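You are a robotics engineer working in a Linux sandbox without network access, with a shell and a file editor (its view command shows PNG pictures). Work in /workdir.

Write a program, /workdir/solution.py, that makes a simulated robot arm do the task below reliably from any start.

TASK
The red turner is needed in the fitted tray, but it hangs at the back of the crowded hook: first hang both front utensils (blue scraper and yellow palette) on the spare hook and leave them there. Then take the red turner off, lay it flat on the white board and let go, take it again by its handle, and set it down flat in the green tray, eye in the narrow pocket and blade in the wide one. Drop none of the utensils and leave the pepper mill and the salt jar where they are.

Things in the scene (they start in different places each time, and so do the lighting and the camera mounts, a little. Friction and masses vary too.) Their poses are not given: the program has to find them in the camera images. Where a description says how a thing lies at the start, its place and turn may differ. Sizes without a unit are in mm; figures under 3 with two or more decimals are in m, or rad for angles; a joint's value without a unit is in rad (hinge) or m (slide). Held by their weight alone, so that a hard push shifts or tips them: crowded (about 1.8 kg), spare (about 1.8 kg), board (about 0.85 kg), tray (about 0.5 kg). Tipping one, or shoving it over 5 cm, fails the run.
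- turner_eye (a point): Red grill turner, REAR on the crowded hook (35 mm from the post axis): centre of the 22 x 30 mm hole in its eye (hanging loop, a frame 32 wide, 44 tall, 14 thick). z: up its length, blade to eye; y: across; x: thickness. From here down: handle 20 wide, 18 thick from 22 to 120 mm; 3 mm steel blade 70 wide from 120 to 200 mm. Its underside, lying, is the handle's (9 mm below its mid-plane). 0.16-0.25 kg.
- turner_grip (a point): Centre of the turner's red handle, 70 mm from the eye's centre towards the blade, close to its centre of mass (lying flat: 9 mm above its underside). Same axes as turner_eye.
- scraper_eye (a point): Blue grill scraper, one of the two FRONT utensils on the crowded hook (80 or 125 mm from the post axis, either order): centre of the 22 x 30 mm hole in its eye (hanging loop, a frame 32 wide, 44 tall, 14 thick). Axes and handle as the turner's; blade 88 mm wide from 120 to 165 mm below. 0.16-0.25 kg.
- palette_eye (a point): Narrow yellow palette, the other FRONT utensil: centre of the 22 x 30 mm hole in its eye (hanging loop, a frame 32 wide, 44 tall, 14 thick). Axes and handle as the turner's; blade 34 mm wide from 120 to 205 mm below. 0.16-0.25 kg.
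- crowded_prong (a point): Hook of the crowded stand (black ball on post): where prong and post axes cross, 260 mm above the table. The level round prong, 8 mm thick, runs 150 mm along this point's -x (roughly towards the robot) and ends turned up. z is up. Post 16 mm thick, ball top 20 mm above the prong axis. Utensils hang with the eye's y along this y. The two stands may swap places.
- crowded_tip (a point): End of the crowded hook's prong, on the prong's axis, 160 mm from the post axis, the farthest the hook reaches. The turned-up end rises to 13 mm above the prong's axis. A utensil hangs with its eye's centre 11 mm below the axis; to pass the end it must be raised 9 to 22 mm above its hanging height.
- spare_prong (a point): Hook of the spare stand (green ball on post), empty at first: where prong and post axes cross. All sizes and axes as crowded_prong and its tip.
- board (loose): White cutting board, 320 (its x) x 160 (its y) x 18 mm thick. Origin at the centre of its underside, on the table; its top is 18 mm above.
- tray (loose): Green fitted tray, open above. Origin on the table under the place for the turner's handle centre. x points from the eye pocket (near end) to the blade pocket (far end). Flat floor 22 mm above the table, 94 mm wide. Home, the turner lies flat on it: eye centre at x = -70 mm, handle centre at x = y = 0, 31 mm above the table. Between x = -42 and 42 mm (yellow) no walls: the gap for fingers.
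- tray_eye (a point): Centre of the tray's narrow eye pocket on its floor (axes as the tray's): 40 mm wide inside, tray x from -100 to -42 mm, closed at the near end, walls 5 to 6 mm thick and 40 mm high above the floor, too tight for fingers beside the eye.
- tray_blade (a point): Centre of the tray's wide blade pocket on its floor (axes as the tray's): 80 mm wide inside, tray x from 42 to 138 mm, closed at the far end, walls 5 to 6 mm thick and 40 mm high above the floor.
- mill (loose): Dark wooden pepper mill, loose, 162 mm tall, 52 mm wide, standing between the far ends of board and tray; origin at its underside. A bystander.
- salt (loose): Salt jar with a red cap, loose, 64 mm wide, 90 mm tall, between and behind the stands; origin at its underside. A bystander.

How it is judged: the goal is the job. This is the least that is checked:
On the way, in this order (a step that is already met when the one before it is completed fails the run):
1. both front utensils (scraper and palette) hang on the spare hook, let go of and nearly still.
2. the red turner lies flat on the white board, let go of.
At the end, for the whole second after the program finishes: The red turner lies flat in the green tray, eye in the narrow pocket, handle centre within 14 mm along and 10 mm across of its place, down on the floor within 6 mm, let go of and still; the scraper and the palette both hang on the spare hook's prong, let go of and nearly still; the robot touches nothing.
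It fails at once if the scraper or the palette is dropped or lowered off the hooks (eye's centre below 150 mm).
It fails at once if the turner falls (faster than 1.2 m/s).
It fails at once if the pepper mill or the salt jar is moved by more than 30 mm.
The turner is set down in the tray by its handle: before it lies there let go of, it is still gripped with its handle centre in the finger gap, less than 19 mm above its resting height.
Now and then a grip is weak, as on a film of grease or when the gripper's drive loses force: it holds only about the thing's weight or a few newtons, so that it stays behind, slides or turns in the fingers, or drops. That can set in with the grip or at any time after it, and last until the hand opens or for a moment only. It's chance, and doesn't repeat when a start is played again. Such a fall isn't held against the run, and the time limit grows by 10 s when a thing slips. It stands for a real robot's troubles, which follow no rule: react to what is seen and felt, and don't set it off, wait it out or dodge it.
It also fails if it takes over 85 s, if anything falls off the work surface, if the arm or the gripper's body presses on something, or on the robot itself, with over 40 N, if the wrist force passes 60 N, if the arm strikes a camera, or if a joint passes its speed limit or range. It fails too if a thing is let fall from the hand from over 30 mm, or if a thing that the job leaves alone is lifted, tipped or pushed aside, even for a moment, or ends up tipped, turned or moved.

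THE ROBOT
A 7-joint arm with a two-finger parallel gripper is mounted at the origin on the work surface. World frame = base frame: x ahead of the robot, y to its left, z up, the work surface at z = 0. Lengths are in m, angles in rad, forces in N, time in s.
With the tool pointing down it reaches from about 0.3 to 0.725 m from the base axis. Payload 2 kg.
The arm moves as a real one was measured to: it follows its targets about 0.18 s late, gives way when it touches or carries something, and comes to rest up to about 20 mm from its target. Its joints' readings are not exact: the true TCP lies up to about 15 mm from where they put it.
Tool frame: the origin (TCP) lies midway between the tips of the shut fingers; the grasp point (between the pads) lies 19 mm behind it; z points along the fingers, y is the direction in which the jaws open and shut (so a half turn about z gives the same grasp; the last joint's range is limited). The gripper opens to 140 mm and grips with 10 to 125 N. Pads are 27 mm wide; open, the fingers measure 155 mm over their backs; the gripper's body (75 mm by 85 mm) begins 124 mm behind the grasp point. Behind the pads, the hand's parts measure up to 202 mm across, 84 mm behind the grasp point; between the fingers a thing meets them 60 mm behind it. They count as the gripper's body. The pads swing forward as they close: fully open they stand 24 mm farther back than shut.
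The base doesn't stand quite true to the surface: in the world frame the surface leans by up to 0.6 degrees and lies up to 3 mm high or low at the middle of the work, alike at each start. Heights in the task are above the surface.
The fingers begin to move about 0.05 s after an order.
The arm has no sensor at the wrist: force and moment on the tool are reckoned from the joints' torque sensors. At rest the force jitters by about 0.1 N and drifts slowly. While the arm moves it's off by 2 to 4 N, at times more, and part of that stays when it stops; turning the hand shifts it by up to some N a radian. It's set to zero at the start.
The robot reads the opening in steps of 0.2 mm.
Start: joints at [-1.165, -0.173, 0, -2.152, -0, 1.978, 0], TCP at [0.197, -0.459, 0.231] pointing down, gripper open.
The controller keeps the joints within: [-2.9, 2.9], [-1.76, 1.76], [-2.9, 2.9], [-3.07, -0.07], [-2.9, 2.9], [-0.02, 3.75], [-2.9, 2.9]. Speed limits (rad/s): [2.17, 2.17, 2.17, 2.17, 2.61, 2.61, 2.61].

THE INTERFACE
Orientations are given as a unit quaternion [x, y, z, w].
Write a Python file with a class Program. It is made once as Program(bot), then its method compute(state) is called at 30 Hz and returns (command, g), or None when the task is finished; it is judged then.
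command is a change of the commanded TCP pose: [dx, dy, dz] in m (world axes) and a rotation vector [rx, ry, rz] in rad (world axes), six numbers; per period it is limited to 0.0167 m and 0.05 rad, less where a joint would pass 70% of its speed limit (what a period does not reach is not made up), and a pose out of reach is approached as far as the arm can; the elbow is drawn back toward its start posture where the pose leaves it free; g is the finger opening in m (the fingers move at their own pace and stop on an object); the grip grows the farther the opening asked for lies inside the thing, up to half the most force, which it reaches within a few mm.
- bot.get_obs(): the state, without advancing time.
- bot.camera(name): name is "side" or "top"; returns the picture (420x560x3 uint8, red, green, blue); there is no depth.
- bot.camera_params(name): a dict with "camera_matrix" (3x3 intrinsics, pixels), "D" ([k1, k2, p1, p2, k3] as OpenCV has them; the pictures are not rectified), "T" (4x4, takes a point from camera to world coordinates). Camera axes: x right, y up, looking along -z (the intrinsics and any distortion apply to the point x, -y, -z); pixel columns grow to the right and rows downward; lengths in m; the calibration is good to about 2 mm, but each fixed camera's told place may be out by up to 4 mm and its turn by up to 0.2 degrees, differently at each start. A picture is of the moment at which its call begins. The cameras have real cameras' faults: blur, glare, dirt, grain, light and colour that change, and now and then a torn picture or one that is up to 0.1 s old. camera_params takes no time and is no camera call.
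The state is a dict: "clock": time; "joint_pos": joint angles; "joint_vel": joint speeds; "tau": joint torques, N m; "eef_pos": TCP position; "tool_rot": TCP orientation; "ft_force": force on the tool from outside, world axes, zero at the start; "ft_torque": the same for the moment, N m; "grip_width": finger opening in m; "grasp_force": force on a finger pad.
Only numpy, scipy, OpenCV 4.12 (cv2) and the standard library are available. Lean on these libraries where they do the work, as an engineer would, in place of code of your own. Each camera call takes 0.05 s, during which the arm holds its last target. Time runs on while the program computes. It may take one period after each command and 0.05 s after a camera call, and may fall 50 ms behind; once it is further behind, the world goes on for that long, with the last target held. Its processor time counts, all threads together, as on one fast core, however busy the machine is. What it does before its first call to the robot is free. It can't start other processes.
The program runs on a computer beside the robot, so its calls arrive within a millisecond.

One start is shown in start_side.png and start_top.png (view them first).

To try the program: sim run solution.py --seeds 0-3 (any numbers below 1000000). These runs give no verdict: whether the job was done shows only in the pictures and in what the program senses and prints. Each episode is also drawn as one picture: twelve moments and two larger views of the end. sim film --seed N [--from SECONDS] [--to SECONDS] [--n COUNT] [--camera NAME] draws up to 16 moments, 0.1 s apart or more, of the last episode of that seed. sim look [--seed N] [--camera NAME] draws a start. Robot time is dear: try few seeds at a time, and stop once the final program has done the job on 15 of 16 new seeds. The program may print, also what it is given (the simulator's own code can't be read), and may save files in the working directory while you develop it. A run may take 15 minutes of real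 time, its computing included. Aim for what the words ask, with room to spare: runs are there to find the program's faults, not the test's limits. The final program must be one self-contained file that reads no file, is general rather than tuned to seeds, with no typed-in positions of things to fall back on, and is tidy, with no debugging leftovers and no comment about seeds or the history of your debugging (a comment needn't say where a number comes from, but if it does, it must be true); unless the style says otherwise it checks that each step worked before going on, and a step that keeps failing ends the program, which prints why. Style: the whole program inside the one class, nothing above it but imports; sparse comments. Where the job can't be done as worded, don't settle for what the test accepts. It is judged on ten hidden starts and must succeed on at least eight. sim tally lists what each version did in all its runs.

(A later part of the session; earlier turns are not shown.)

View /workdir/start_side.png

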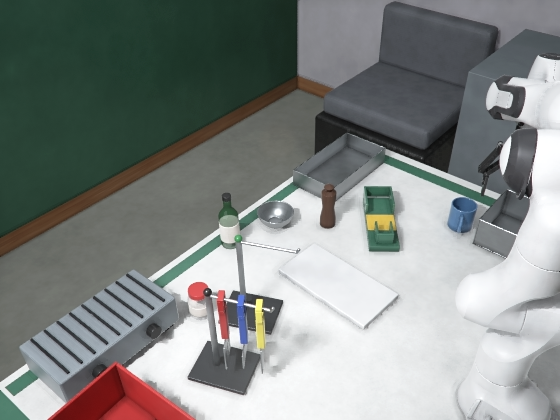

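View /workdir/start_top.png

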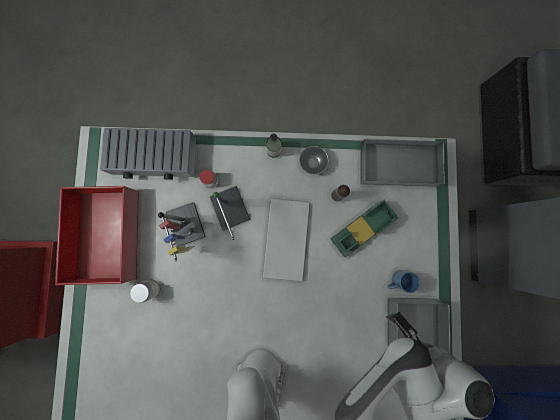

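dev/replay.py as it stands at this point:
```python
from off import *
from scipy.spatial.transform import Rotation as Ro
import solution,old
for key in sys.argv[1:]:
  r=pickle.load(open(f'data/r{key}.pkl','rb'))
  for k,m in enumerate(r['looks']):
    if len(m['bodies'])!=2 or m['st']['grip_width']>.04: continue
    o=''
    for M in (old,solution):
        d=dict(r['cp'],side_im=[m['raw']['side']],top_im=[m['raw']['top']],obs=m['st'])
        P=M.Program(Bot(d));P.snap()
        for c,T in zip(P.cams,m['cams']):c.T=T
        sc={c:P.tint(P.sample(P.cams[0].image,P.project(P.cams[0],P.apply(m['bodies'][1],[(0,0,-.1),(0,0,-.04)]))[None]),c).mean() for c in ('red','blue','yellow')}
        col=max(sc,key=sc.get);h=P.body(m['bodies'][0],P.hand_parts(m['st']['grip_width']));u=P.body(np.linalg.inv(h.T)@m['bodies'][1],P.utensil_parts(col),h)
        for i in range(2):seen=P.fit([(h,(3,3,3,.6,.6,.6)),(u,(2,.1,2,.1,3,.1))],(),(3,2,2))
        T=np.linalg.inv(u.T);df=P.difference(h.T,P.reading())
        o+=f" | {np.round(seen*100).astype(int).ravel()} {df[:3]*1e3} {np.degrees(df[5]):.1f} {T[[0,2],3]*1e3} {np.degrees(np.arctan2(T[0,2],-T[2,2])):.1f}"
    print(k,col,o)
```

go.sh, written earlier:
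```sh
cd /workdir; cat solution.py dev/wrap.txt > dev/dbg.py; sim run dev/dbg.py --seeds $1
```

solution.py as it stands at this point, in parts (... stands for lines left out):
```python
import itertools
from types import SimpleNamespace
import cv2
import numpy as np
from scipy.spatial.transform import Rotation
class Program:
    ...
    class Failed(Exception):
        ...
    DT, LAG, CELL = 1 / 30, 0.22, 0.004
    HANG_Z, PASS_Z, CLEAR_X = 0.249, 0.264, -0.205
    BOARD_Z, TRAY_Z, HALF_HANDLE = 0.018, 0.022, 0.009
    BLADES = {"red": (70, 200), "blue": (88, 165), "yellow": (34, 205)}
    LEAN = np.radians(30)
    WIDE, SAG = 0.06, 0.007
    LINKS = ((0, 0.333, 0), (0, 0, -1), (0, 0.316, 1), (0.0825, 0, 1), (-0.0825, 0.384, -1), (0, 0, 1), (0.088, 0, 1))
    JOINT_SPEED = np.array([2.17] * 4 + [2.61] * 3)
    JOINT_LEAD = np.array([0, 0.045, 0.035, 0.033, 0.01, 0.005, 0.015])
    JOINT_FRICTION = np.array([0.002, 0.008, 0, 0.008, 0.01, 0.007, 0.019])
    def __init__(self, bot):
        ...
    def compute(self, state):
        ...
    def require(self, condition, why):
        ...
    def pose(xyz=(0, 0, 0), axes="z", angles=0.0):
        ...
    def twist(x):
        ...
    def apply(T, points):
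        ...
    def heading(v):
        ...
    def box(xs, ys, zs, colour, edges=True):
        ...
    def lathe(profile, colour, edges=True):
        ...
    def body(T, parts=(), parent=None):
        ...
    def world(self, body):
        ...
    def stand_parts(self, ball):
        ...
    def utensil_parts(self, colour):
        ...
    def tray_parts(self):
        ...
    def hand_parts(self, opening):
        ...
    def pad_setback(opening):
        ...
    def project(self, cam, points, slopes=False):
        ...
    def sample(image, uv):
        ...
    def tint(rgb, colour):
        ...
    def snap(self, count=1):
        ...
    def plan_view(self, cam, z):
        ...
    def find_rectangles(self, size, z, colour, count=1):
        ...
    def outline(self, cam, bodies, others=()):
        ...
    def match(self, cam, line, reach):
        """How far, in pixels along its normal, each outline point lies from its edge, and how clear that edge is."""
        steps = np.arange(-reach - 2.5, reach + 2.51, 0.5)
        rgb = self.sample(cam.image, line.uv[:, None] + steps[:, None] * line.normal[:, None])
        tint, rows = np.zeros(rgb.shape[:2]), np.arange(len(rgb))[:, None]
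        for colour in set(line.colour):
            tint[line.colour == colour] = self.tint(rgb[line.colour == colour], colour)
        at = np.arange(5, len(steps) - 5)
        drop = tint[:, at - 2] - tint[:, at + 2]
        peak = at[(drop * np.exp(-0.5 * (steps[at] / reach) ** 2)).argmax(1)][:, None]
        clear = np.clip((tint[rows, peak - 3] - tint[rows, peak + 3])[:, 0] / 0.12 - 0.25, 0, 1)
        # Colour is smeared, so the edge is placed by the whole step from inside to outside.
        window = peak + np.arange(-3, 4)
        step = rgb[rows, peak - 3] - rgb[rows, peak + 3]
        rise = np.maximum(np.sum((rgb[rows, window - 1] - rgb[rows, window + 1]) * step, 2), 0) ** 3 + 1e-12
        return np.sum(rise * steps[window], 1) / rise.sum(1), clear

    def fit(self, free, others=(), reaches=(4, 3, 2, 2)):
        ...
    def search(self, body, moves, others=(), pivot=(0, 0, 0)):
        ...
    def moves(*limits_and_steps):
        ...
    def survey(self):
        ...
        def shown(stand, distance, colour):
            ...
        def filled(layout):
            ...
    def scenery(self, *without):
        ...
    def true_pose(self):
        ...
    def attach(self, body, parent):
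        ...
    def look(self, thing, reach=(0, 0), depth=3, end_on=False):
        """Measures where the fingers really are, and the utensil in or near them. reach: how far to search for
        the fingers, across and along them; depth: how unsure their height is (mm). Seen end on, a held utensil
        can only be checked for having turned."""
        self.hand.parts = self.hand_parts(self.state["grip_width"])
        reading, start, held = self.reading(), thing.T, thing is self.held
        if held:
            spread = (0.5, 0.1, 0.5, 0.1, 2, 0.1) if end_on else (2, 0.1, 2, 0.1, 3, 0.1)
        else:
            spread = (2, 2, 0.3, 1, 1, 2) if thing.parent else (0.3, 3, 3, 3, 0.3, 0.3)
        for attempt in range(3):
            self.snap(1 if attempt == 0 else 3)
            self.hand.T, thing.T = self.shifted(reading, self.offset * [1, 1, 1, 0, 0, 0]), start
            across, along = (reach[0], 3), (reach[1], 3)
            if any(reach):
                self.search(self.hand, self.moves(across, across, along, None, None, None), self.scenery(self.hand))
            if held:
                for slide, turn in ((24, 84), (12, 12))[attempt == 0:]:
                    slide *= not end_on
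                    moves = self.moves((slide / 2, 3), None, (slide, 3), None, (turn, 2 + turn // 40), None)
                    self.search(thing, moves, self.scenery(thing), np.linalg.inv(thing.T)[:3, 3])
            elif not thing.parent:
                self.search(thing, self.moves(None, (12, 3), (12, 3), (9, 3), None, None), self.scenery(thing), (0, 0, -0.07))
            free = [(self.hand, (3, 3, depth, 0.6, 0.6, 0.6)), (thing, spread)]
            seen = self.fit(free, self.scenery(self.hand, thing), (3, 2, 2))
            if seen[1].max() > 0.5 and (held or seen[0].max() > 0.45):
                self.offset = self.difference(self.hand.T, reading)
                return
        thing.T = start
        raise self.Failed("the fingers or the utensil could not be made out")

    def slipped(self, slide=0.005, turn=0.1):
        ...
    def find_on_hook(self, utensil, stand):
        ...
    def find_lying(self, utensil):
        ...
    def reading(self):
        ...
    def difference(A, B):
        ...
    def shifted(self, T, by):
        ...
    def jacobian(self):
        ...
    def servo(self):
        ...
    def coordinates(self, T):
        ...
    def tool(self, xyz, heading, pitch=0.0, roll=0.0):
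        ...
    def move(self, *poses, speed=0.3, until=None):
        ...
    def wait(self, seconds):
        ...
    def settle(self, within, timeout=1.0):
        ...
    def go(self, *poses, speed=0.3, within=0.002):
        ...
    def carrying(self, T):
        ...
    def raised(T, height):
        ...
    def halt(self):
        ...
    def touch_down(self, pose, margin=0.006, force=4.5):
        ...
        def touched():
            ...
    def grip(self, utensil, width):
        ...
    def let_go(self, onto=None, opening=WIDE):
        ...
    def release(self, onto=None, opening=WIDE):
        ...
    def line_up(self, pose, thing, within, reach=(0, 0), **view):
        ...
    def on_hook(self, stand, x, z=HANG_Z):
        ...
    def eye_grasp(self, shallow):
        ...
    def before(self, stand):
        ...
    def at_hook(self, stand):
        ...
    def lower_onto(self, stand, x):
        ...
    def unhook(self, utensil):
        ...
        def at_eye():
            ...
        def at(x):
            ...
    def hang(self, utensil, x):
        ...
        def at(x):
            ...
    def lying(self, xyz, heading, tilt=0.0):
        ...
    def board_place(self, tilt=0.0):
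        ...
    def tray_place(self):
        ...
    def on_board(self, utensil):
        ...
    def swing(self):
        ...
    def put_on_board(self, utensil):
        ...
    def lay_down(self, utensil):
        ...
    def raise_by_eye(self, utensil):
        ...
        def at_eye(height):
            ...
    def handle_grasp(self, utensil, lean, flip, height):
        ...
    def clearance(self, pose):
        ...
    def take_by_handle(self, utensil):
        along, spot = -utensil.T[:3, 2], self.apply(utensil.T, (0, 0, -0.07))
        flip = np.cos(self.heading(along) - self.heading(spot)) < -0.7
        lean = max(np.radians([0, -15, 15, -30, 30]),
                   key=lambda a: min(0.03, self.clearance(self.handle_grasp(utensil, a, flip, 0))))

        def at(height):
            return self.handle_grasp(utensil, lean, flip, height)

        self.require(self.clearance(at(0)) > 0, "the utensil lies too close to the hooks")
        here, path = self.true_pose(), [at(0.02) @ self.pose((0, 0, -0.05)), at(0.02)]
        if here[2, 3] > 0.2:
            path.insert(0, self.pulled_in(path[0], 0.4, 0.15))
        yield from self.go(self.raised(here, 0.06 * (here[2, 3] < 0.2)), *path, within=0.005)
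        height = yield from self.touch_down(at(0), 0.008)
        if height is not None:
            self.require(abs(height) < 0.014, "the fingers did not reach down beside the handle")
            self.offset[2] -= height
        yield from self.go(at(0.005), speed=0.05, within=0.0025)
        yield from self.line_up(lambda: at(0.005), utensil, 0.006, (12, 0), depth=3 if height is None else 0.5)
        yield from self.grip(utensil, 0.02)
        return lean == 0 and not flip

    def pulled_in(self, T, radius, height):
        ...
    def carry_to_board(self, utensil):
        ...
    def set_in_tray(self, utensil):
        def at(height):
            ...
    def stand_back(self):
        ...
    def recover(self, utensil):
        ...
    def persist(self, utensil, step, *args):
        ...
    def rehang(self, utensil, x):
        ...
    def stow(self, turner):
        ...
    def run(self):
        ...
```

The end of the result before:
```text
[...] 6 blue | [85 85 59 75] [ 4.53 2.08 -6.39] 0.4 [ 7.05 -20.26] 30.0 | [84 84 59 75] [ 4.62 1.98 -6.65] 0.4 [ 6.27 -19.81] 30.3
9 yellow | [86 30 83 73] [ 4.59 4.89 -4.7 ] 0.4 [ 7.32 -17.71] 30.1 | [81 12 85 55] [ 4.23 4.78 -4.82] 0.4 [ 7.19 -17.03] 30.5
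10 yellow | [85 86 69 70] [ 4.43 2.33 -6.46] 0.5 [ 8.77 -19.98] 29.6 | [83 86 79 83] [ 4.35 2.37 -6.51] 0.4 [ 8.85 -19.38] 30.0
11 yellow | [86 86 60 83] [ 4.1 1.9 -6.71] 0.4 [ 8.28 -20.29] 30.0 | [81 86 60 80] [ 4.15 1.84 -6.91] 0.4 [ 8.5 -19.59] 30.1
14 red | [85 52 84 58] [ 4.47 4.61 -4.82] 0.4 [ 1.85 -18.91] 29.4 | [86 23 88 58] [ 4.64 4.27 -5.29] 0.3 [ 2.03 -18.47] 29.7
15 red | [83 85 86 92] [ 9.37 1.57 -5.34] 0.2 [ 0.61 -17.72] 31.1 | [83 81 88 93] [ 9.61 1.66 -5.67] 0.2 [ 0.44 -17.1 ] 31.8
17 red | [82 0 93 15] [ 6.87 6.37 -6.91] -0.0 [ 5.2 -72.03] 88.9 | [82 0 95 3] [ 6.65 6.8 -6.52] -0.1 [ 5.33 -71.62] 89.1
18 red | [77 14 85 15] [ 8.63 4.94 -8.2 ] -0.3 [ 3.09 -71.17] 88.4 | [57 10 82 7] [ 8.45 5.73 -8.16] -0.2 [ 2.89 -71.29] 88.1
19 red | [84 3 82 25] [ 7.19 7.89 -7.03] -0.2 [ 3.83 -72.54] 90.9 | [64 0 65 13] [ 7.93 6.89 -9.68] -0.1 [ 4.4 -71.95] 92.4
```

```bash
cd /workdir; python3 - <<'E'
s=open('solution.py').read()
def rep(a,b,n=1):
    global s
    assert s.count(a)>=1,a
    s=s.replace(a,b)
i=s.index("        # Colour is smeared");j=s.index("    def fit(")
s=s[:i]+'''        # Colour is smeared, so against the light table the brightness places the edge.
        level = np.where(rgb[rows, peak + 3].min(2) > 0.65, -rgb.min(2), tint)
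        window = peak + np.arange(-3, 4)
        fall = np.maximum(level[rows, window - 1] - level[rows, window + 1], 0) ** 3 + 1e-12
        return np.sum(fall * steps[window], 1) / fall.sum(1), clear

'''+s[j:]
rep("(0.5, 0.1, 0.5, 0.1, 2, 0.1) if end_on","(0.1,) * 6 if end_on")
rep('''                    self.search(thing, moves, self.scenery(thing), np.linalg.inv(thing.T)[:3, 3])
''','''                    self.search(thing, moves, self.scenery(thing), np.linalg.inv(thing.T)[:3, 3])
                if end_on and np.linalg.norm(self.difference(thing.T, start)[3:]) < 0.15:
                    thing.T = start
''')
rep("< 0.0004\n","< 0.0003\n");rep("calm >= 2","calm >= 3")
rep("yield from self.go(at(0.005), speed=0.05, within=0.0025)","yield from self.go(at(0.006), speed=0.05)")
rep("lambda: at(0.005), utensil","lambda: at(0.006), utensil")
rep("turn=0.2)","turn=0.15)")
open('solution.py','w').write(s)
w=open('dev/wrap.txt').read().replace("if r is None: print('end',st['clock']); s.save()","if r is None: print('end',st['clock'],s.apply(np.linalg.inv(s.tray.T)@s.world(s.utensils['red']),(0,0,-.07))*1e3); s.save()");open('dev/wrap.txt','w').write(w)
E
python3 dev/replay.py 1.1915 | sed 's/  */ /g'; bash dev/go.sh 4-11 > data/out.txt; cut -c1-170 data/out.txt
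```

```text
4 yellow | [70 67 83 63] [-0.36 -0.86 -4.7 ] 0.7 [ 4.64 -19.11] 30.5 | [61 58 88 66] [-0.51 -0.65 -4.65] 0.7 [ 4.67 -18.81] 30.5
5 yellow | [83 80 88 64] [ 0.34 0.71 -4.28] 0.4 [ 4.9 -15.56] 29.9 | [83 80 78 57] [ 0.15 0.65 -4.29] 0.4 [ 4.85 -15.36] 30.1
6 yellow | [83 81 89 71] [ 0.45 0.84 -4.71] 0.5 [ 5.28 -16.8 ] 29.9 | [83 80 76 64] [ 0.27 0.79 -4.81] 0.5 [ 5.04 -16.56] 30.0
9 blue | [62 66 33 64] [-0.46 -1.43 -5.69] 0.3 [ 4.97 -18.32] 29.1 | [59 60 44 67] [-0.47 -1.6 -5.51] 0.4 [ 6.13 -18.71] 30.3
10 blue | [80 80 47 73] [-0.05 1.2 -4.37] 0.3 [ 6.12 -20.06] 27.7 | [73 80 60 58] [-0.27 1.2 -4.58] 0.3 [ 7.13 -18.99] 29.5
11 blue | [72 77 40 71] [ 0.53 0.75 -5.02] 0.3 [ 5.26 -19.91] 28.6 | [73 69 57 79] [ 0.26 0.82 -5. ] 0.4 [ 6.37 -18.78] 29.3
14 red | [62 65 85 65] [ 0.23 -1.54 -6.11] 0.7 [ -0.06 -19.02] 29.8 | [64 65 85 63] [ 0.03 -1.34 -5.72] 0.7 [ -0.18 -18.98] 30.1
15 red | [84 82 91 93] [ 6.09 -2.24 -4.66] 0.1 [ 4.33 -17.58] 28.4 | [80 82 92 93] [ 6.09 -2.24 -4.9 ] 0.1 [ 4.7 -17.18] 28.5
18 red | [79 0 94 0] [ 2.57 1.15 -6.9 ] 0.2 [ 4.38 -69.6 ] 89.9 | [84 0 95 0] [ 2.52 1.14 -6.95] 0.2 [ 4.39 -69.39] 90.1
19 red | [71 13 85 2] [ 3.86 2.76 -7.37] 0.3 [ 4.05 -69.72] 87.6 | [70 12 90 2] [ 3.8 2.83 -7.03] 0.3 [ 3.98 -69.86] 87.6
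20 red | [73 2 89 4] [ 4.21 2.2 -8.01] 0.4 [ 3.96 -69.2 ] 89.1 | [64 3 91 2] [ 4.01 2.52 -7.72] 0.4 [ 3.71 -69.44] 89.0
seed 4: ran (60.04 s, 0.57 s of it while the program computed)
  peaks (forces smoothed over 0.04 s; joint_speed as a share of its limit): {'wrist_N': 7.7, 'joint_speed': 0.68}
  printed:
    key 1.2203
      0.0 #0 survey<run<compute [98 97 91 89 83 88  0  0  0  0] 
      0.0 #1 survey<run<compute [98 97 91 94 85 89  0  0  0  0 93 63 86 67 96 76] 
      3.6 #2 look<unhook<rehang [90 83 30 57] off [ 1.5  1.3 -5.5] [ 0.1  0.  -0. ] blue [-122.9    0.8  249. ] [ 8.3 -0.2  0. ]
      4.9 #3 look<line_up<unhook [74  0 43 70] off [ 1.8  0.9 -4.9] [-0.  -0.   0.1] blue [-123.5    0.9  249. ] [ 8.7 -0.3 -0. ]
      6.4 #4 look<unhook<rehang [61  0 49 62] off [ 2.2  0.6 -4.8] [-0.1 -0.1  0.1] blue [  5.3   0.  -14.2] [  -0.  -30. -180.]
     10.3 #5 look<line_up<hang [75 83 22 42] off [ 0.9  0.1 -5. ] [-0.  -0.   0.1] blue [  6.7   0.  -14.9] [  -0.   -29.5 -180. ]
     10.3 #6 look<line_up<hang [65 83 21 70] off [ 0.7  1.1 -4.5] [-0.   0.   0.1] blue [  5.2   0.  -17.4] [  -0.   -29.9 -180. ]
     11.4 #7 look<line_up<hang [70 83 26 65] off [ 0.7 -0.4 -5.3] [ 0.1 -0.   0.1] blue [  4.4   0.  -12.3] [  -0.   -30.6 -180. ]
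     12.3 #8 look<line_up<hang [77 79 36 65] off [ 0.4 -0.3 -4.8] [-0.2 -0.   0.1] blue [  5.1   0.  -13.1] [  -0.   -29.4 -180. ]
     15.2 touch -2.9
     16.7 #9 find_on_hook<hang<rehang [56 74]  blue [-66.4  -1.4 249.1] [ 5.2 -0.5 -0.1]
     19.9 #10 look<line_up<unhook [85  0 89 73] off [ 2.   0.6 -4.5] [-0.  -0.   0.1] yellow [-78.4  -0.1 249. ] [ 7.4 -0.  -0.5]
     21.7 #11 look<unhook<rehang [88  0 83 50] off [ 2.2  0.4 -4.8] [-0.2 -0.1  0.1] yellow [  5.2   0.  -14.4] [  -0.   -30.1 -180. ]
     25.6 #12 look<line_up<hang [88 83 76 83] off [ 0.6 -0.3 -5. ] [-0.2 -0.1  0.2] yellow [  5.3   0.  -17.7] [  -0.   -30.8 -180. ]
     26.6 #13 look<line_up<hang [79 84 66 82] off [ 0.8 -0.8 -5.8] [-0.1 -0.1  0.2] yellow [  5.9   0.  -17.9] [  -0.   -30.6 -180. ]
     28.6 touch 1.2
     29.7 #14 find_on_hook<hang<rehang [91 85]  yellow [-116.9   -1.1  249. ] [10.4 -0.9  0.9]
     32.7 #15 look<line_up<unhook [82  0 93 75] off [ 2.1  0.6 -4.4] [-0.  0.  0.] red [-34.6  -0.6 249. ] [ 9.6 -0.1 -0.8]
     35.0 #16 look<unhook<stow [80  0 84 67] off [ 1.4  0.7 -5.3] [-0.2 -0.1  0.1] red [  0.4   0.  -17.9] [  -0.   -29.6 -180. ]
     41.5 #17 look<put_on_board<lay_down [85 84 90 92] off [ 5.6 -0.2 -3.9] [-0.1 -0.   0.2] red [  3.7   0.  -18.3] [  -0.   -29.1 -180. ]
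     42.6 touch 1.7
     47.5 touch 3.3
     48.7 #18 look<line_up<take_by_handle [83  0 95  0] off [ 2.1  2.4 -7.2] [-0. -0.  0.] red [ 486.2 -189.7   27. ] [-0.  0.]
     49.9 #19 look<set_in_tray<stow [72  0 95  0] off [ 2.6  2.2 -7.1] [-0.   0.1  0.1] red [  4.6   0.  -69.4] [0.  0.2]
     52.5 #20 look<set_in_tray<stow [49  0 91  0] off [ 0.8  7.2 -2.7] [ 0.2  0.2 -0.1] red [  4.6  -0.  -69.4] [-0.   0.2]
     54.1 #21 look<line_up<set_in_tray [45  0 91  0] off [ 1.   6.6 -2.1] [ 0.1  0.1 -0.1] red [  4.6  -0.  -69.4] [-0.   0.2]
     55.3 #22 look<line_up<set_in_tray [46  0 91  1] off [ 1.3  6.6 -2.2] [ 0.   0.1 -0. ] red [  4.6  -0.  -69.4] [-0.   0.2]
     56.6 touch 6.2
     58.3 #23 stow<persist<run [87 87]  red [ 482.2 -318.8   31. ] [0.  0.1]
    end 58.3167 [ 5.3  1.3 30.9]
seed 5: ran (58.79 s, 0.53 s of it while the program computed)
  peaks (forces smoothed over 0.04 s; joint_speed as a share of its limit): {'wrist_N': 6.85, 'joint_speed': 0.73}
  printed:
    key 1.2103
      0.0 #0 survey<run<compute [92 93 98 70 93 95  0  0  0  0] 
      0.0 #1 survey<run<compute [95 97 98 84 92 96  0  0  0  0 94 71 85 72 90 86] 
      4.2 #2 look<unhook<rehang [92 86 96 63] off [ 1.9 -2.7 -2.1] [-0.  -0.1  0. ] yellow [-126.3    0.8  249. ] [ 9.9  0.1 -0.7]
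      6.3 #3 look<line_up<unhook [80 73 88 51] off [ 2.1 -3.9 -3.9] [ 0. -0.  0.] yellow [-126.2   -0.2  249. ] [10.8  0.1 -0.7]
      8.0 #4 look<unhook<rehang [85 73 85 51] off [ 1.9 -4.  -4.3] [-0.1 -0.1  0.2] yellow [  5.5   0.  -18.6] [  -0.   -30.4 -180. ]
     11.5 #5 look<line_up<hang [88 80 89 80] off [ 0.9 -1.5 -2.9] [-0.1 -0.   0.1] yellow [  6.1   0.  -18.7] [  -0.   -29.5 -180. ]
     12.2 #6 look<line_up<hang [81 80 60 71] off [ 1.  -1.6 -3. ] [-0.1 -0.1  0.2] yellow [  5.8   0.  -19. ] [  -0.   -29.3 -180. ]
     14.8 touch 1.8
     16.3 #7 find_on_hook<hang<rehang [87 70]  yellow [-67.   -0.9 249.1] [ 5.6 -0.5  0.4]
     19.2 #8 look<line_up<unhook [78 67 86 60] off [ 2.4 -4.  -4.3] [-0.  -0.1  0.1] blue [-78.2  -1.2 249. ] [10.9 -0.5 -0.3]
     21.1 #9 look<unhook<rehang [76 67 59 69] off [ 1.6 -3.6 -4.7] [-0.1 -0.   0.2] blue [  4.9   0.  -18.8] [  -0.   -30.7 -180. ]
     24.6 #10 look<line_up<hang [82 82 57 62] off [ 0.9 -1.5 -3.3] [-0.2 -0.1  0.1] blue [  5.1   0.  -16.1] [  -0.   -29.2 -180. ]
     26.6 touch 1.2
     27.8 #11 find_on_hook<hang<rehang [89 77]  blue [-116.3   -1.3  249.1] [ 8.6 -1.  -0.9]
     31.0 #12 look<line_up<unhook [86 57 90 76] off [ 2.9 -4.3 -4.9] [-0.  -0.   0.1] red [-32.9  -0.3 249.1] [11.7 -0.5 -0.8]
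     33.1 #13 look<unhook<stow [82 43 67 57] off [ 1.9 -4.3 -4.9] [-0.2 -0.2  0.2] red [ -0.    0.  -17.1] [  -0.   -29.8 -180. ]
     40.2 #14 look<put_on_board<lay_down [88 89 87 93] off [ 5.9 -5.3 -3.3] [-0.1  0.   0.1] red [  0.7   0.  -14.9] [  -0.   -29.7 -180. ]
     41.4 touch -0.6
     46.2 touch 3.8
     46.8 #15 look<line_up<take_by_handle [86  0 95  0] off [ 4.6 -1.2 -7. ] [0. 0. 0.] red [ 510.5 -165.3   27. ] [-0.  0.]
     48.0 #16 look<set_in_tray<stow [84  0 93  1] off [ 4.7 -2.1 -6.9] [0.  0.1 0.1] red [  3.8  -0.  -70.2] [ 0.  -0.4]
     51.0 #17 look<set_in_tray<stow [55 12 91  0] off [ 5.2 -2.6 -6.6] [-0.   0.1 -0. ] red [  3.8  -0.  -70.2] [-0.  -0.4]
     52.4 #18 look<line_up<set_in_tray [51 11 91  0] off [ 4.7 -2.1 -7.2] [-0.1 -0.  -0.2] red [  3.8  -0.  -70.2] [-0.  -0.4]
     53.6 #19 look<line_up<set_in_tray [58 11 89  0] off [ 4.5 -1.9 -7.2] [-0.   0.  -0.2] red [  3.8  -0.  -70.2] [-0.  -0.4]
     55.0 WEAK True 50 persist/stow/set_in_tray/touch_down/touch_down/move
     55.1 WEAK False 50 persist/stow/set_in_tray/touch_down/touch_down/move
     55.1 WEAK True 50 persist/stow/set_in_tray/touch_down/touch_down/move
     55.1 WEAK False 50 persist/stow/set_in_tray/touch_down/touch_down/move
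     55.2 touch -0.1
     57.1 #20 stow<persist<run [86 92]  red [ 510.  -355.8   31. ] [0. 0.]
    end 57.0917 [-1.8  2.2 31. ]
seed 6: ran (56.99 s, 0.56 s of it while the program computed)
  peaks (forces smoothed over 0.04 s; joint_speed as a share of its limit): {'wrist_N': 9.68, 'joint_speed': 0.69}
  printed:
    key 1.2034
      0.0 #0 survey<run<compute [97 97 98 96 93 85  0  0  0  0] 
      0.0 #1 survey<run<compute [98 96 99 97 93 84  0  0  0  0 87 59 96 77 96 75] 
      3.7 #2 look<unhook<rehang [92 75 89 67] off [ 1.   3.9 -4.9] [0.1 0.  0.1] blue [-127.3   -0.1  249. ] [ 2.1  0.5 -0.6]
      5.1 #3 look<line_up<unhook [80 79 80 63] off [ 0.9  3.2 -4.3] [0.  0.1 0. ] blue [-127.3    0.   249. ] [ 2.6  0.5 -0.8]
      6.5 #4 look<unhook<rehang [82 57 86 63] off [ 1.1  2.9 -4.6] [-0.1 -0.1  0.1] blue [  5.3   0.  -17.3] [  -0.   -30.2 -180. ]
     10.1 #5 look<line_up<hang [ 0 81 66 57] off [ 2.3  2.5 -8.3] [-0.   0.1  0. ] blue [  6.3   0.  -22.9] [  -0.   -30.9 -180. ]
     12.5 touch 3.0
     14.0 #6 find_on_hook<hang<rehang [95 77]  blue [-67.1  -0.8 249. ] [ 0.6  0.4 -0.5]
     17.2 #7 look<line_up<unhook [77 50 91 45] off [ 1.   2.9 -4.6] [ 0.  0. -0.] yellow [-77.5   0.3 249. ] [ 3.5 -0.1 -0.8]
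     19.0 #8 look<unhook<rehang [81 57 82 58] off [ 1.2  3.  -5. ] [-0.1 -0.   0.1] yellow [  5.7   0.  -17. ] [  -0.   -30.3 -180. ]
     22.8 #9 look<line_up<hang [ 0 80 84 50] off [ 1.5  1.8 -7.5] [-0.1 -0.   0.2] yellow [  7.8   0.  -20.2] [  -0.   -30.2 -180. ]
     23.7 #10 look<line_up<hang [ 0 80 82 65] off [ 0.5  1.2 -7.3] [-0.   0.   0.2] yellow [  6.9   0.  -20.2] [  -0.   -30.2 -180. ]
     25.7 touch 1.6
     26.9 #11 find_on_hook<hang<rehang [94 79]  yellow [-115.9   -1.   249. ] [10.2 -0.6  0.1]
     30.1 #12 look<line_up<unhook [81 50 86 67] off [ 1.4  2.2 -4.7] [ 0.  0. -0.] red [-37.1  -0.4 249. ] [ 4.4  0.3 -0.7]
     30.6 WEAK True 39 persist/stow/unhook/go/move
     32.2 #13 look<unhook<stow [82 75 91 57] off [ 1.7  2.6 -4.9] [-0.2 -0.1  0.1] red [ -1.5   0.  -14.6] [  -0.   -30.4 -180. ]
     34.7 WEAK False 66 persist/stow/lay_down/go/move
     38.9 #14 look<put_on_board<lay_down [84 89 86 90] off [ 6.8  1.5 -4.9] [-0.  0.  0.] red [ -3.1   0.  -13.5] [  -0.   -29.1 -180. ]
     40.5 touch -6.6
     45.5 touch 1.9
     46.7 #15 look<line_up<take_by_handle [79  0 95  0] off [-0.1  3.8 -6.9] [ 0.  0. -0.] red [ 393.2 -154.5   27. ] [-0. -0.]
     48.0 #16 look<set_in_tray<stow [75  0 95  0] off [ 0.2  3.8 -6.9] [ 0.1 -0.  -0.1] red [  4.7   0.  -65.7] [ 0.  -0.7]
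     50.8 #17 look<set_in_tray<stow [60  0 81  7] off [ 2.9  5.1 -6.7] [0.1 0.1 0. ] red [  4.7   0.  -65.7] [ 0.  -0.7]
     52.1 #18 look<line_up<set_in_tray [46  0 90  7] off [ 2.4  5.8 -7.5] [ 0.1  0.1 -0. ] red [  4.7   0.  -65.7] [ 0.  -0.7]
     53.4 touch 1.1
     55.3 #19 stow<persist<run [88 92]  red [ 541.8 -321.9   31. ] [0.  0.1]
    end 55.2917 [ 0.8  1.2 30.9]
seed 7: ran (75.66 s, 0.59 s of it while the program computed)
  peaks (forces smoothed over 0.04 s; joint_speed as a share of its limit): {'wrist_N': 6.73, 'joint_speed': 0.69}
  printed:
    key 1.2111
      0.0 #0 survey<run<compute [89 87 79 90 87 90  0  0  0  0] 
      0.0 #1 survey<run<compute [92 96 93 93 88 90  0  0  0  0 81 78 66 75 68 90] 
      4.4 #2 look<unhook<rehang [87 82 90 84] off [ 0.1 -1.3 -3.6] [-0.  -0.1  0.1] yellow [-123.6   -0.4  249.1] [11.7 -0.5 -0.2]
      6.0 #3 look<line_up<unhook [62 64 92 75] off [ 0.5 -1.5 -3.6] [ 0.  0. -0.] yellow [-123.4   -0.2  249.1] [12.7 -0.4 -0.4]
      7.9 #4 look<unhook<rehang [ 0 69 60 70] off [ 0.6 -1.2 -4. ] [-0.   0.   0.1] yellow [  6.9   0.  -19.2] [ -0.  -29.9 180. ]
     11.6 #5 look<line_up<hang [79 80 83 71] off [ 2.1  2.  -4.4] [-0.   0.   0.2] yellow [  8.1  -0.  -19.3] [ -0.  -30.1 180. ]
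     12.5 #6 look<line_up<hang [82 80 87 79] off [ 1.3  2.  -4.1] [-0.   0.   0.2] yellow [  7.    0.  -19.4] [  -0.   -30.4 -180. ]
     14.9 touch 1.8
     16.4 #7 find_on_hook<hang<rehang [95 57]  yellow [-70.   -2.  249.1] [ 4.3 -0.2 -0.2]
     19.5 #8 look<line_up<unhook [ 0 62 66 73] off [ 0.9 -1.5 -3.6] [-0.  0. -0.] blue [-80.   -0.3 249. ] [ 7.5  0.  -0.7]
     21.2 #9 look<unhook<rehang [ 0 77 55 69] off [ 1.2 -2.1 -3.1] [-0.1 -0.   0.1] blue [  6.2   0.  -15.6] [  -0.   -30.6 -180. ]
     24.8 #10 look<line_up<hang [79 80 80 73] off [ 1.3  2.  -4.4] [0.  0.1 0. ] blue [  6.6   0.  -18.1] [  -0.   -29.9 -180. ]
     27.0 touch 1.2
     28.2 #11 find_on_hook<hang<rehang [95 43]  blue [-117.5   -1.3  249.1] [ 3.6  0.3 -1.3]
     31.6 #12 look<line_up<unhook [57 62 73 77] off [ 1.3 -1.1 -4.2] [-0. -0. -0.] red [-35.1  -0.5 249. ] [ 7.4 -0.2 -0.7]
     33.7 #13 look<unhook<stow [ 0 79 62 76] off [ 1.5 -2.  -3.6] [-0.  -0.   0.1] red [  1.    0.  -16.5] [  -0.   -30.2 -180. ]
     40.6 #14 look<put_on_board<lay_down [84 78 82 93] off [ 4.7 -0.5 -3.5] [-0. -0.  0.] red [  3.7   0.  -16.5] [  -0.   -29.6 -180. ]
     41.7 touch 2.2
     46.5 touch 3.6
     47.6 #15 look<line_up<take_by_handle [88  0 91  0] off [ 5.7 -0.5 -7.2] [-0.1 -0.   0. ] red [ 456.3 -139.6   27. ] [-0.  0.]
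     48.8 #16 look<set_in_tray<stow [77  0 95  0] off [ 4.7 -0.5 -7.3] [0.  0.  0.1] red [  3.1   0.  -70.6] [ 0.  -0.3]
     51.4 #17 look<set_in_tray<stow [59  0 82  0] off [ 9.7 -7.5 -7.9] [-0.  -0.  -0.1] red [  3.1   0.  -70.6] [ 0.  11.7]
    red utensil: the turner has turned in the fingers
     55.0 #18 look<put_on_board<carry_to_board [75  0 81 22] off [ 7.1 -0.4 -5.5] [-0.   0.2  0.1] red [ -0.3   0.  -71.4] [0.  0.7]
     56.3 touch -6.4
     58.7 touch 1.3
     59.3 #19 look<line_up<take_by_handle [88  0 94  0] off [ 4.7  0.6 -6.9] [-0. -0.  0.] red [ 450.1 -137.1   27. ] [-0. -0.]
     60.5 #20 look<set_in_tray<stow [76  0 94  0] off [ 4.7  0.3 -6.9] [0.  0.1 0.1] red [  3.9   0.  -69.9] [ 0.  -0.3]
     63.1 #21 look<set_in_tray<stow [62  0 79  0] off [ 9.2 -5.9 -8.7] [-0.1 -0.  -0.1] red [  3.9   0.  -69.9] [0.  9.7]
    red utensil: the turner has turned in the fingers
     66.7 #22 look<put_on_board<carry_to_board [78  0 95  0] off [ 12.1 -10.5 -19.1] [-0.   0.2  0.2] red [  3.1   0.  -69.5] [0.  0.2]
     68.4 touch None
    red utensil: the utensil did not come down on the board
     69.6 #23 look<put_on_board<carry_to_board [82  0 95  0] off [ 14.4 -14.8 -23. ] [-0.   0.1  0.1] red [  2.9   0.  -69.7] [ 0.  -0.3]
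     71.3 touch None
    red utensil: the utensil did not come down on the board
     72.4 #24 look<put_on_board<carry_to_board [77  0 94  0] off [ 12.1 -12.  -20.3] [0.  0.1 0.1] red [  3.6   0.  -69.6] [ 0.  -0.3]
     74.2 touch None
    red utensil: the utensil did not come down on the board
    Giving up: the red utensil could not be put in its place
    end 74.225 [-214.7  124.5   53.9]
seed 8: ran (64.21 s, 0.54 s of it while the program computed)
  peaks (forces smoothed over 0.04 s; joint_speed as a share of its limit): {'wrist_N': 8.11, 'joint_speed': 0.68}
  printed:
    key 1.2287
      0.0 #0 survey<run<compute [91 95 92 94 82 87  0  0  0  0] 
      0.0 #1 survey<run<compute [95 97 93 97 84 87  0  0  0  0 93 65 72 64 96 69] 
      3.7 #2 look<unhook<rehang [92 83 91 57] off [ 2.  -0.8 -3.6] [0.1 0.  0.1] yellow [-124.5   -0.2  249. ] [-0.5  0.7 -0.7]
      5.0 #3 look<line_up<unhook [90 40 85 55] off [ 2.1 -1.2 -3.7] [-0.  -0.   0.1] yellow [-124.2   -0.3  249. ] [-0.4  0.8 -0.8]
      6.4 #4 look<unhook<rehang [88  0 88 75] off [ 2.2 -1.1 -3.9] [-0.1 -0.1  0. ] yellow [  5.1   0.  -17.7] [  -0.   -30.8 -180. ]
     10.3 #5 look<line_up<hang [81 85 67 83] off [ 1.9 -2.7 -5.1] [-0.1 -0.   0.1] yellow [  5.3   0.  -18.4] [  -0.   -30.7 -180. ]
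     11.3 #6 look<line_up<hang [73 85 63 86] off [ 1.4 -3.5 -5.6] [-0.2 -0.1  0.1] yellow [  4.6   0.  -16.9] [  -0.  -31. -180.]
     14.1 touch -0.8
     15.5 #7 find_on_hook<hang<rehang [94 90]  yellow [-67.4  -1.3 249.1] [ 0.9 -0.4  0.2]
     18.9 #8 look<line_up<unhook [70  0 73 45] off [ 1.8 -1.5 -3.7] [-0.  -0.   0.1] blue [-81.9  -0.3 249. ] [ 2.4  0.5 -0.6]
     20.9 #9 look<unhook<rehang [78  0 75 64] off [ 2.2 -1.2 -3.7] [-0.1 -0.1  0. ] blue [  5.3   0.  -16.9] [  -0.   -30.6 -180. ]
     24.8 #10 look<line_up<hang [72 79 42 73] off [ 1.3 -3.  -6.1] [0.  0.  0.2] blue [  6.2  -0.  -22.3] [  -0.  -30. -180.]
     25.7 #11 look<line_up<hang [74 85 51 65] off [ 1.2 -3.4 -6.5] [-0.1  0.   0.2] blue [  5.3  -0.  -19.4] [  -0.   -30.4 -180. ]
     27.9 touch 0.9
     29.1 #12 find_on_hook<hang<rehang [55 81]  blue [-116.    -0.5  249. ] [7.4 0.  0.8]
     32.1 #13 look<line_up<unhook [80  0 88 77] off [ 2.  -1.8 -3.4] [ 0.  0. -0.] red [-34.7  -0.3 249. ] [ 4.7  0.5 -0.8]
     34.5 #14 look<unhook<stow [86 50 86 69] off [ 2.6 -1.7 -3.7] [-0.1 -0.   0. ] red [  0.2   0.  -17.5] [  -0.   -30.8 -180. ]
     41.2 #15 look<put_on_board<lay_down [84 79 90 92] off [ 6.8 -3.9 -4.7] [-0.1 -0.  -0. ] red [  2.9   0.  -19.8] [  -0.   -29.5 -180. ]
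     42.4 touch 0.3
     47.2 touch 2.8
     48.2 #16 look<line_up<take_by_handle [86  0 94  0] off [ 2.9 -0.7 -7.4] [0.  0.  0.1] red [ 462.6 -202.4   27. ] [-0.  0.]
     49.4 #17 look<set_in_tray<stow [76  0 95  0] off [ 3.3 -0.9 -7.4] [ 0.1 -0.  -0. ] red [  4.6   0.  -67.8] [ 0.  -0.4]
     52.2 #18 look<set_in_tray<stow [43 21 90  3] off [ 7.3 -7.1 -9.6] [-0.1 -0.1  0. ] red [  4.6   0.  -67.8] [-0.  -0.4]
     53.7 #19 look<line_up<set_in_tray [45  9 90  1] off [  6.6  -5.8 -10.5] [-0.1  0.  -0.1] red [  4.6  -0.  -67.8] [-0.  -0.4]
     54.7 #20 look<line_up<set_in_tray [46  8 87  0] off [  5.5  -5.  -11. ] [-0.  0. -0.] red [  4.6   0.  -67.8] [-0.  -0.4]
     55.4 touch 30.6
     56.3 #21 look<set_in_tray<stow [48  0 88  0] off [  7.   -6.9 -11. ] [-0.   0.1  0.1] red [  4.6  -0.  -67.8] [-0.  -0.4]
     57.7 #22 look<line_up<set_in_tray [50  9 86  0] off [  6.3  -6.5 -11.1] [-0.1  0.   0. ] red [  4.6  -0.  -67.8] [-0.  -0.4]
     59.0 #23 look<line_up<set_in_tray [44 11 87  1] off [  5.8  -6.  -11.2] [-0.   0.1  0. ] red [  4.6  -0.  -67.8] [-0.  -0.4]
     60.7 touch -2.3
     62.5 #24 stow<persist<run [83 92]  red [ 461.8 -388.    30.9] [0.  0.1]
    end 62.5 [-3.1  2.4 30.8]
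seed 9: ran (57.08 s, 0.48 s of it while the program computed)
  peaks (forces smoothed over 0.04 s; joint_speed as a share of its limit): {'wrist_N': 8.11, 'joint_speed': 0.73}
  printed:
    key 1.2148
      0.0 #0 survey<run<compute [93 90 98 88 90 70  0  0  0  0] 
      0.0 #1 survey<run<compute [94 94 99 95 91 83  0  0  0  0 96 68 93 51 88 81] 
      3.6 #2 look<unhook<rehang [91 82 96 61] off [ 4.1  5.8 -4.3] [0.1 0.  0. ] blue [-125.7    0.2  249. ] [ 7.3  0.2 -0.5]
      4.9 #3 look<line_up<unhook [83 40 83 45] off [ 4.2  5.2 -4.4] [-0.  -0.   0.1] blue [-125.9    0.2  249. ] [ 8.2  0.1 -0.8]
      6.3 #4 look<unhook<rehang [80  0 86 48] off [ 4.1  5.1 -4.2] [-0.1 -0.1  0.2] blue [  6.    0.  -17.7] [  -0.   -30.1 -180. ]
     10.0 #5 look<line_up<hang [81 76 82 56] off [ 3.3  3.9 -5. ] [-0.   0.1  0.2] blue [  6.9   0.  -20.6] [  -0.   -30.2 -180. ]
     10.9 #6 look<line_up<hang [83 82 91 61] off [ 3.3  3.1 -5.3] [-0.2 -0.   0.3] blue [  6.1   0.  -18.2] [  -0.   -30.7 -180. ]
     13.6 touch 0.5
     15.1 #7 find_on_hook<hang<rehang [96 57]  blue [-67.9  -1.3 249. ] [8.7 0.  0.2]
     17.7 #8 look<line_up<unhook [84 40 88 67] off [ 4.6  4.5 -4.5] [-0.  -0.   0.1] yellow [-77.4  -0.2 249. ] [ 7.   0.1 -0.6]
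     19.5 #9 look<unhook<rehang [88  0 87 57] off [ 4.3  4.6 -4.6] [-0.1 -0.   0.1] yellow [  6.5   0.  -17.2] [  -0.   -30.2 -180. ]
     23.2 #10 look<line_up<hang [86 78 88 66] off [ 3.   3.7 -5.2] [-0.1 -0.   0.1] yellow [  6.7   0.  -19.9] [  -0.  -31. -180.]
     25.2 touch 3.1
     26.4 #11 find_on_hook<hang<rehang [96 85]  yellow [-117.6   -1.9  249. ] [6.  0.3 0.6]
     29.4 #12 look<line_up<unhook [70 40 88 64] off [ 4.6  4.2 -4.6] [-0.  0.  0.] red [-33.9  -0.6 249.1] [ 8.6 -0.2 -0.6]
     31.4 #13 look<unhook<stow [76  0 87 62] off [ 4.2  5.1 -4.4] [-0.1 -0.1  0.1] red [  1.2   0.  -17.9] [  -0.   -29.5 -180. ]
     38.0 #14 look<put_on_board<lay_down [85 79 92 92] off [ 8.7  3.1 -4.8] [0.  0.  0.2] red [  2.    0.  -17.9] [  -0.   -30.1 -180. ]
     39.2 touch -0.8
     44.3 touch 2.0
     45.5 #15 look<line_up<take_by_handle [88  0 94  8] off [ 6.2  6.1 -6.8] [-0.  -0.   0.1] red [ 526.8 -109.2   27. ] [-0.  0.]
     46.7 #16 look<set_in_tray<stow [76  0 95  1] off [ 6.   5.8 -6.7] [-0.   0.1  0.1] red [  4.1  -0.  -70.1] [ 0. -0.]
     49.6 #17 look<set_in_tray<stow [49 14 91  6] off [ 8.   6.9 -6.2] [-0.   0.1  0. ] red [  4.1  -0.  -70.1] [-0. -0.]
     51.0 #18 look<line_up<set_in_tray [54 12 91  9] off [ 7.7  7.8 -6.1] [-0.   0.  -0.1] red [  4.1  -0.  -70.1] [-0. -0.]
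     52.2 #19 look<line_up<set_in_tray [52 12 91  3] off [ 7.6  7.7 -5.8] [-0.   0.1  0.1] red [  4.1  -0.  -70.1] [-0. -0.]
     53.5 touch 2.0
     55.4 #20 stow<persist<run [89 92]  red [ 492.4 -345.1   31. ] [0.  0.1]
    end 55.4167 [-0.1  0.9 30.9]
seed 10: ran (59.09 s, 0.53 s of it while the program computed)
  peaks (forces smoothed over 0.04 s; joint_speed as a share of its limit): {'wrist_N': 5.69, 'joint_speed': 0.69}
  printed:
    key 1.2291
      0.0 #0 survey<run<compute [98 92 94 91 90 91  0  0  0  0] 
      0.0 #1 survey<run<compute [99 97 95 96 91 93  0  0  0  0 94 66 93 64 96 79] 
      3.7 #2 look<unhook<rehang [91 83 94 67] off [ 2.2  5.1 -4.5] [0.1 0.  0.1] blue [-123.8    0.1  249. ] [ 2.9  0.5 -0.5]
      5.0 #3 look<line_up<unhook [72 57 86 75] off [ 2.3  4.2 -4.7] [0. 0. 0.] blue [-123.8    0.2  249. ] [ 3.4  0.5 -0.7]
      6.5 #4 look<unhook<rehang [70  0 88 73] off [ 2.3  4.4 -4.7] [-0.1 -0.1  0.1] blue [  5.5   0.  -17.6] [  -0.   -29.9 -180. ]
     10.2 #5 look<line_up<hang [84 82 87 62] off [ 2.1  3.3 -5.4] [-0.2 -0.1  0.1] blue [  6.7   0.  -18.2] [  -0.   -30.2 -180. ]
     10.9 #6 look<line_up<hang [84 82 85 70] off [ 2.   2.8 -5.7] [-0.2 -0.1  0.1] blue [  6.2   0.  -18.8] [  -0.   -30.7 -180. ]
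     13.5 touch 1.0
     15.0 #7 find_on_hook<hang<rehang [93 89]  blue [-67.7  -1.  249. ] [5.9 0.4 0.1]
     17.9 #8 look<line_up<unhook [80 40 91 64] off [ 2.8  3.6 -5. ] [-0.  0.  0.] yellow [-78.7   0.4 249. ] [ 3.4 -0.1 -0.3]
     19.7 #9 look<unhook<rehang [70 25 91 56] off [ 3.5  3.6 -5.2] [-0.1 -0.   0.1] yellow [  6.    0.  -14.8] [  -0.   -29.9 -180. ]
     23.5 #10 look<line_up<hang [84 82 87 76] off [ 2.   2.7 -5.7] [-0.2 -0.2  0. ] yellow [  5.6   0.  -15.8] [  -0.  -31. -180.]
     25.8 touch -1.1
     26.9 #11 find_on_hook<hang<rehang [92 76]  yellow [-117.8   -0.9  249.1] [3.  0.3 0.3]
     30.0 #12 look<line_up<unhook [80 40 86 75] off [ 3.   3.  -5.2] [ 0.   0.  -0.1] red [-32.6  -0.6 249. ] [ 6.8 -0.1 -0.5]
     32.3 #13 look<unhook<stow [71 40 87 58] off [ 3.2  4.3 -5.1] [-0.1 -0.   0.1] red [  0.7   0.  -17.8] [  -0.   -29.6 -180. ]
     38.9 #14 look<put_on_board<lay_down [88 62 92 89] off [ 6.2  3.7 -5.6] [0.  0.1 0.2] red [  3.3   0.  -18.1] [  -0.   -29.1 -180. ]
     40.2 touch -0.7
     45.4 touch 1.1
     46.6 #15 look<line_up<take_by_handle [79  0 95  0] off [ 1.4  6.4 -6.7] [0. 0. 0.] red [ 440.3 -129.4   27. ] [-0.  0.]
     47.2 #16 look<line_up<take_by_handle [81  0 95  0] off [ 2.1  5.8 -6.7] [0.  0.  0.1] red [ 440.5 -129.6   27. ] [-0.  0.]
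     48.7 #17 look<set_in_tray<stow [83  0 89  0] off [ 2.6  6.3 -6.7] [-0.   0.1  0.1] red [  2.1  -0.  -69.8] [ 0.  -0.1]
     51.5 #18 look<set_in_tray<stow [63  8 91  0] off [ 3.8  8.8 -5.1] [0.1 0.1 0.1] red [  2.1  -0.  -69.8] [-0.  -0.1]
     52.9 #19 look<line_up<set_in_tray [61  0 91  0] off [ 3.6  8.8 -5.1] [0.  0.1 0. ] red [  2.1  -0.  -69.8] [-0.  -0.1]
     54.1 #20 look<line_up<set_in_tray [62  0 91  0] off [ 3.7  8.9 -5. ] [ 0.  0. -0.] red [  2.1  -0.  -69.8] [-0.  -0.1]
     55.6 touch 3.0
     57.4 #21 stow<persist<run [91 92]  red [ 515.3 -327.2   31. ] [0. 0.]
    end 57.425 [ 0.6  0.6 31. ]
seed 11: ran (57.97 s, 0.5 s of it while the program computed)
  peaks (forces smoothed over 0.04 s; joint_speed as a share of its limit): {'wrist_N': 6.72, 'joint_speed': 0.69}
  printed:
    key 1.2320
      0.0 #0 survey<run<compute [83 93 88 93 79 71  0  0  0  0] 
      0.0 #1 survey<run<compute [86 95 93 96 80 71  0  0  0  0 83 71 72 74 82 82] 
      3.6 #2 look<unhook<rehang [79 83 78 72] off [ 2.2  0.6 -4.3] [ 0.  0. -0.] blue [-125.2    0.7  249. ] [ 9.5 -0.9 -0.5]
      4.9 #3 look<line_up<unhook [77 57 78 73] off [ 1.9  0.8 -4.6] [ 0. -0.  0.] blue [-125.3    0.9  249. ] [10.4 -0.5 -0.7]
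      6.3 #4 look<unhook<rehang [71  0 80 57] off [ 2.7  0.7 -5. ] [-0.1 -0.   0.1] blue [  5.9   0.  -17.8] [  -0.   -29.4 -180. ]
     10.0 #5 look<line_up<hang [75 78 42 76] off [ 0.8 -0.9 -6.2] [0.1 0.  0.1] blue [  5.1   0.  -20.5] [  -0.  -29. -180.]
     10.8 #6 look<line_up<hang [82 83 39 66] off [ 0.7 -1.2 -6.1] [ 0. -0.  0.] blue [  5.1  -0.  -17.8] [  -0.   -29.6 -180. ]
     13.5 touch -1.6
     15.0 #7 find_on_hook<hang<rehang [75 85]  blue [-67.9  -0.4 249. ] [ 6.9 -0.6 -0.4]
     17.9 #8 look<line_up<unhook [77 40 45 75] off [ 1.4  0.2 -4.7] [-0. -0.  0.] yellow [-80.3   1.4 249. ] [ 4.8 -0.9 -0.5]
     19.6 #9 look<unhook<rehang [76 40 52 50] off [ 2.3  1.1 -5.3] [-0.   0.   0.1] yellow [  6.8  -0.  -19.5] [ -0.  -29.5 180. ]
     23.5 #10 look<line_up<hang [82 76 55 49] off [ 0.8 -1.1 -5.9] [ 0.  -0.   0.1] yellow [  7.1   0.  -22.2] [ -0.  -29.8 180. ]
     25.4 touch 3.9
     26.6 #11 find_on_hook<hang<rehang [85 90]  yellow [-114.4   -0.5  248.9] [10.5 -1.   0.4]
     29.9 #12 look<line_up<unhook [57 40 90 77] off [ 1.8  0.4 -4.5] [ 0.  0. -0.] red [-33.8  -0.2 249. ] [ 5.2 -0.3 -0.6]
     32.0 #13 look<unhook<stow [57 57 92 66] off [ 2.4  1.  -5.6] [-0.1 -0.1  0. ] red [  0.4   0.  -18.9] [  -0.  -31. -180.]
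     38.4 #14 look<put_on_board<lay_down [82 83 87 88] off [ 7.7  0.1 -4.1] [0. 0. 0.] red [  0.7   0.  -18.5] [  -0.  -31. -180.]
     39.6 touch -2.0
     44.4 touch 3.1
     45.5 #15 look<line_up<take_by_handle [80  0 93  0] off [ 2.4  3.1 -7.2] [0. 0. 0.] red [ 426.4 -214.9   27. ] [-0.  0.]
     46.2 WEAK True 48 persist/stow/set_in_tray/go/move
     46.7 #16 look<set_in_tray<stow [78  0 94  0] off [ 3.   2.9 -7.2] [ 0.1  0.  -0. ] red [  5.   0. -67.] [ 0.  -0.4]
     49.4 #17 look<set_in_tray<stow [40  0 86  0] off [ 0.3  7.4 -3.3] [0.1 0.2 0. ] red [  5.  -0. -67.] [-0.  -0.4]
     50.9 #18 look<line_up<set_in_tray [37  0 91  0] off [ 1.7  7.8 -2.7] [ 0.   0.1 -0. ] red [  5.  -0. -67.] [-0.  -0.4]
     52.2 #19 look<line_up<set_in_tray [45  0 91  0] off [ 1.9  8.1 -2.6] [-0.   0.1  0.1] red [  5.  -0. -67.] [-0.  -0.4]
     53.2 #20 look<line_up<set_in_tray [50  0 81  0] off [ 1.2  6.9 -1.4] [0.  0.1 0.1] red [  5.  -0. -67.] [-0.  -0.4]
     54.5 touch 7.3
     56.3 #21 stow<persist<run [85 92]  red [ 478.6 -362.8   31. ] [ 0. -0.]
    end 56.3083 [ 5.7  0.8 31. ]
seed 4 drawn, picture: /workdir/pics/film_27_4.png
seed 5 drawn, picture: /workdir/pics/film_27_5.png
seed 6 drawn, picture: /workdir/pics/film_27_6.png
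seed 7 drawn, picture: /workdir/pics/film_27_7.png
seed 8 drawn, picture: /workdir/pics/film_27_8.png
seed 9 drawn, picture: /workdir/pics/film_27_9.png
seed 10 drawn, picture: /workdir/pics/film_27_10.png
seed 11 drawn, picture: /workdir/pics/film_27_11.png
8 run
```

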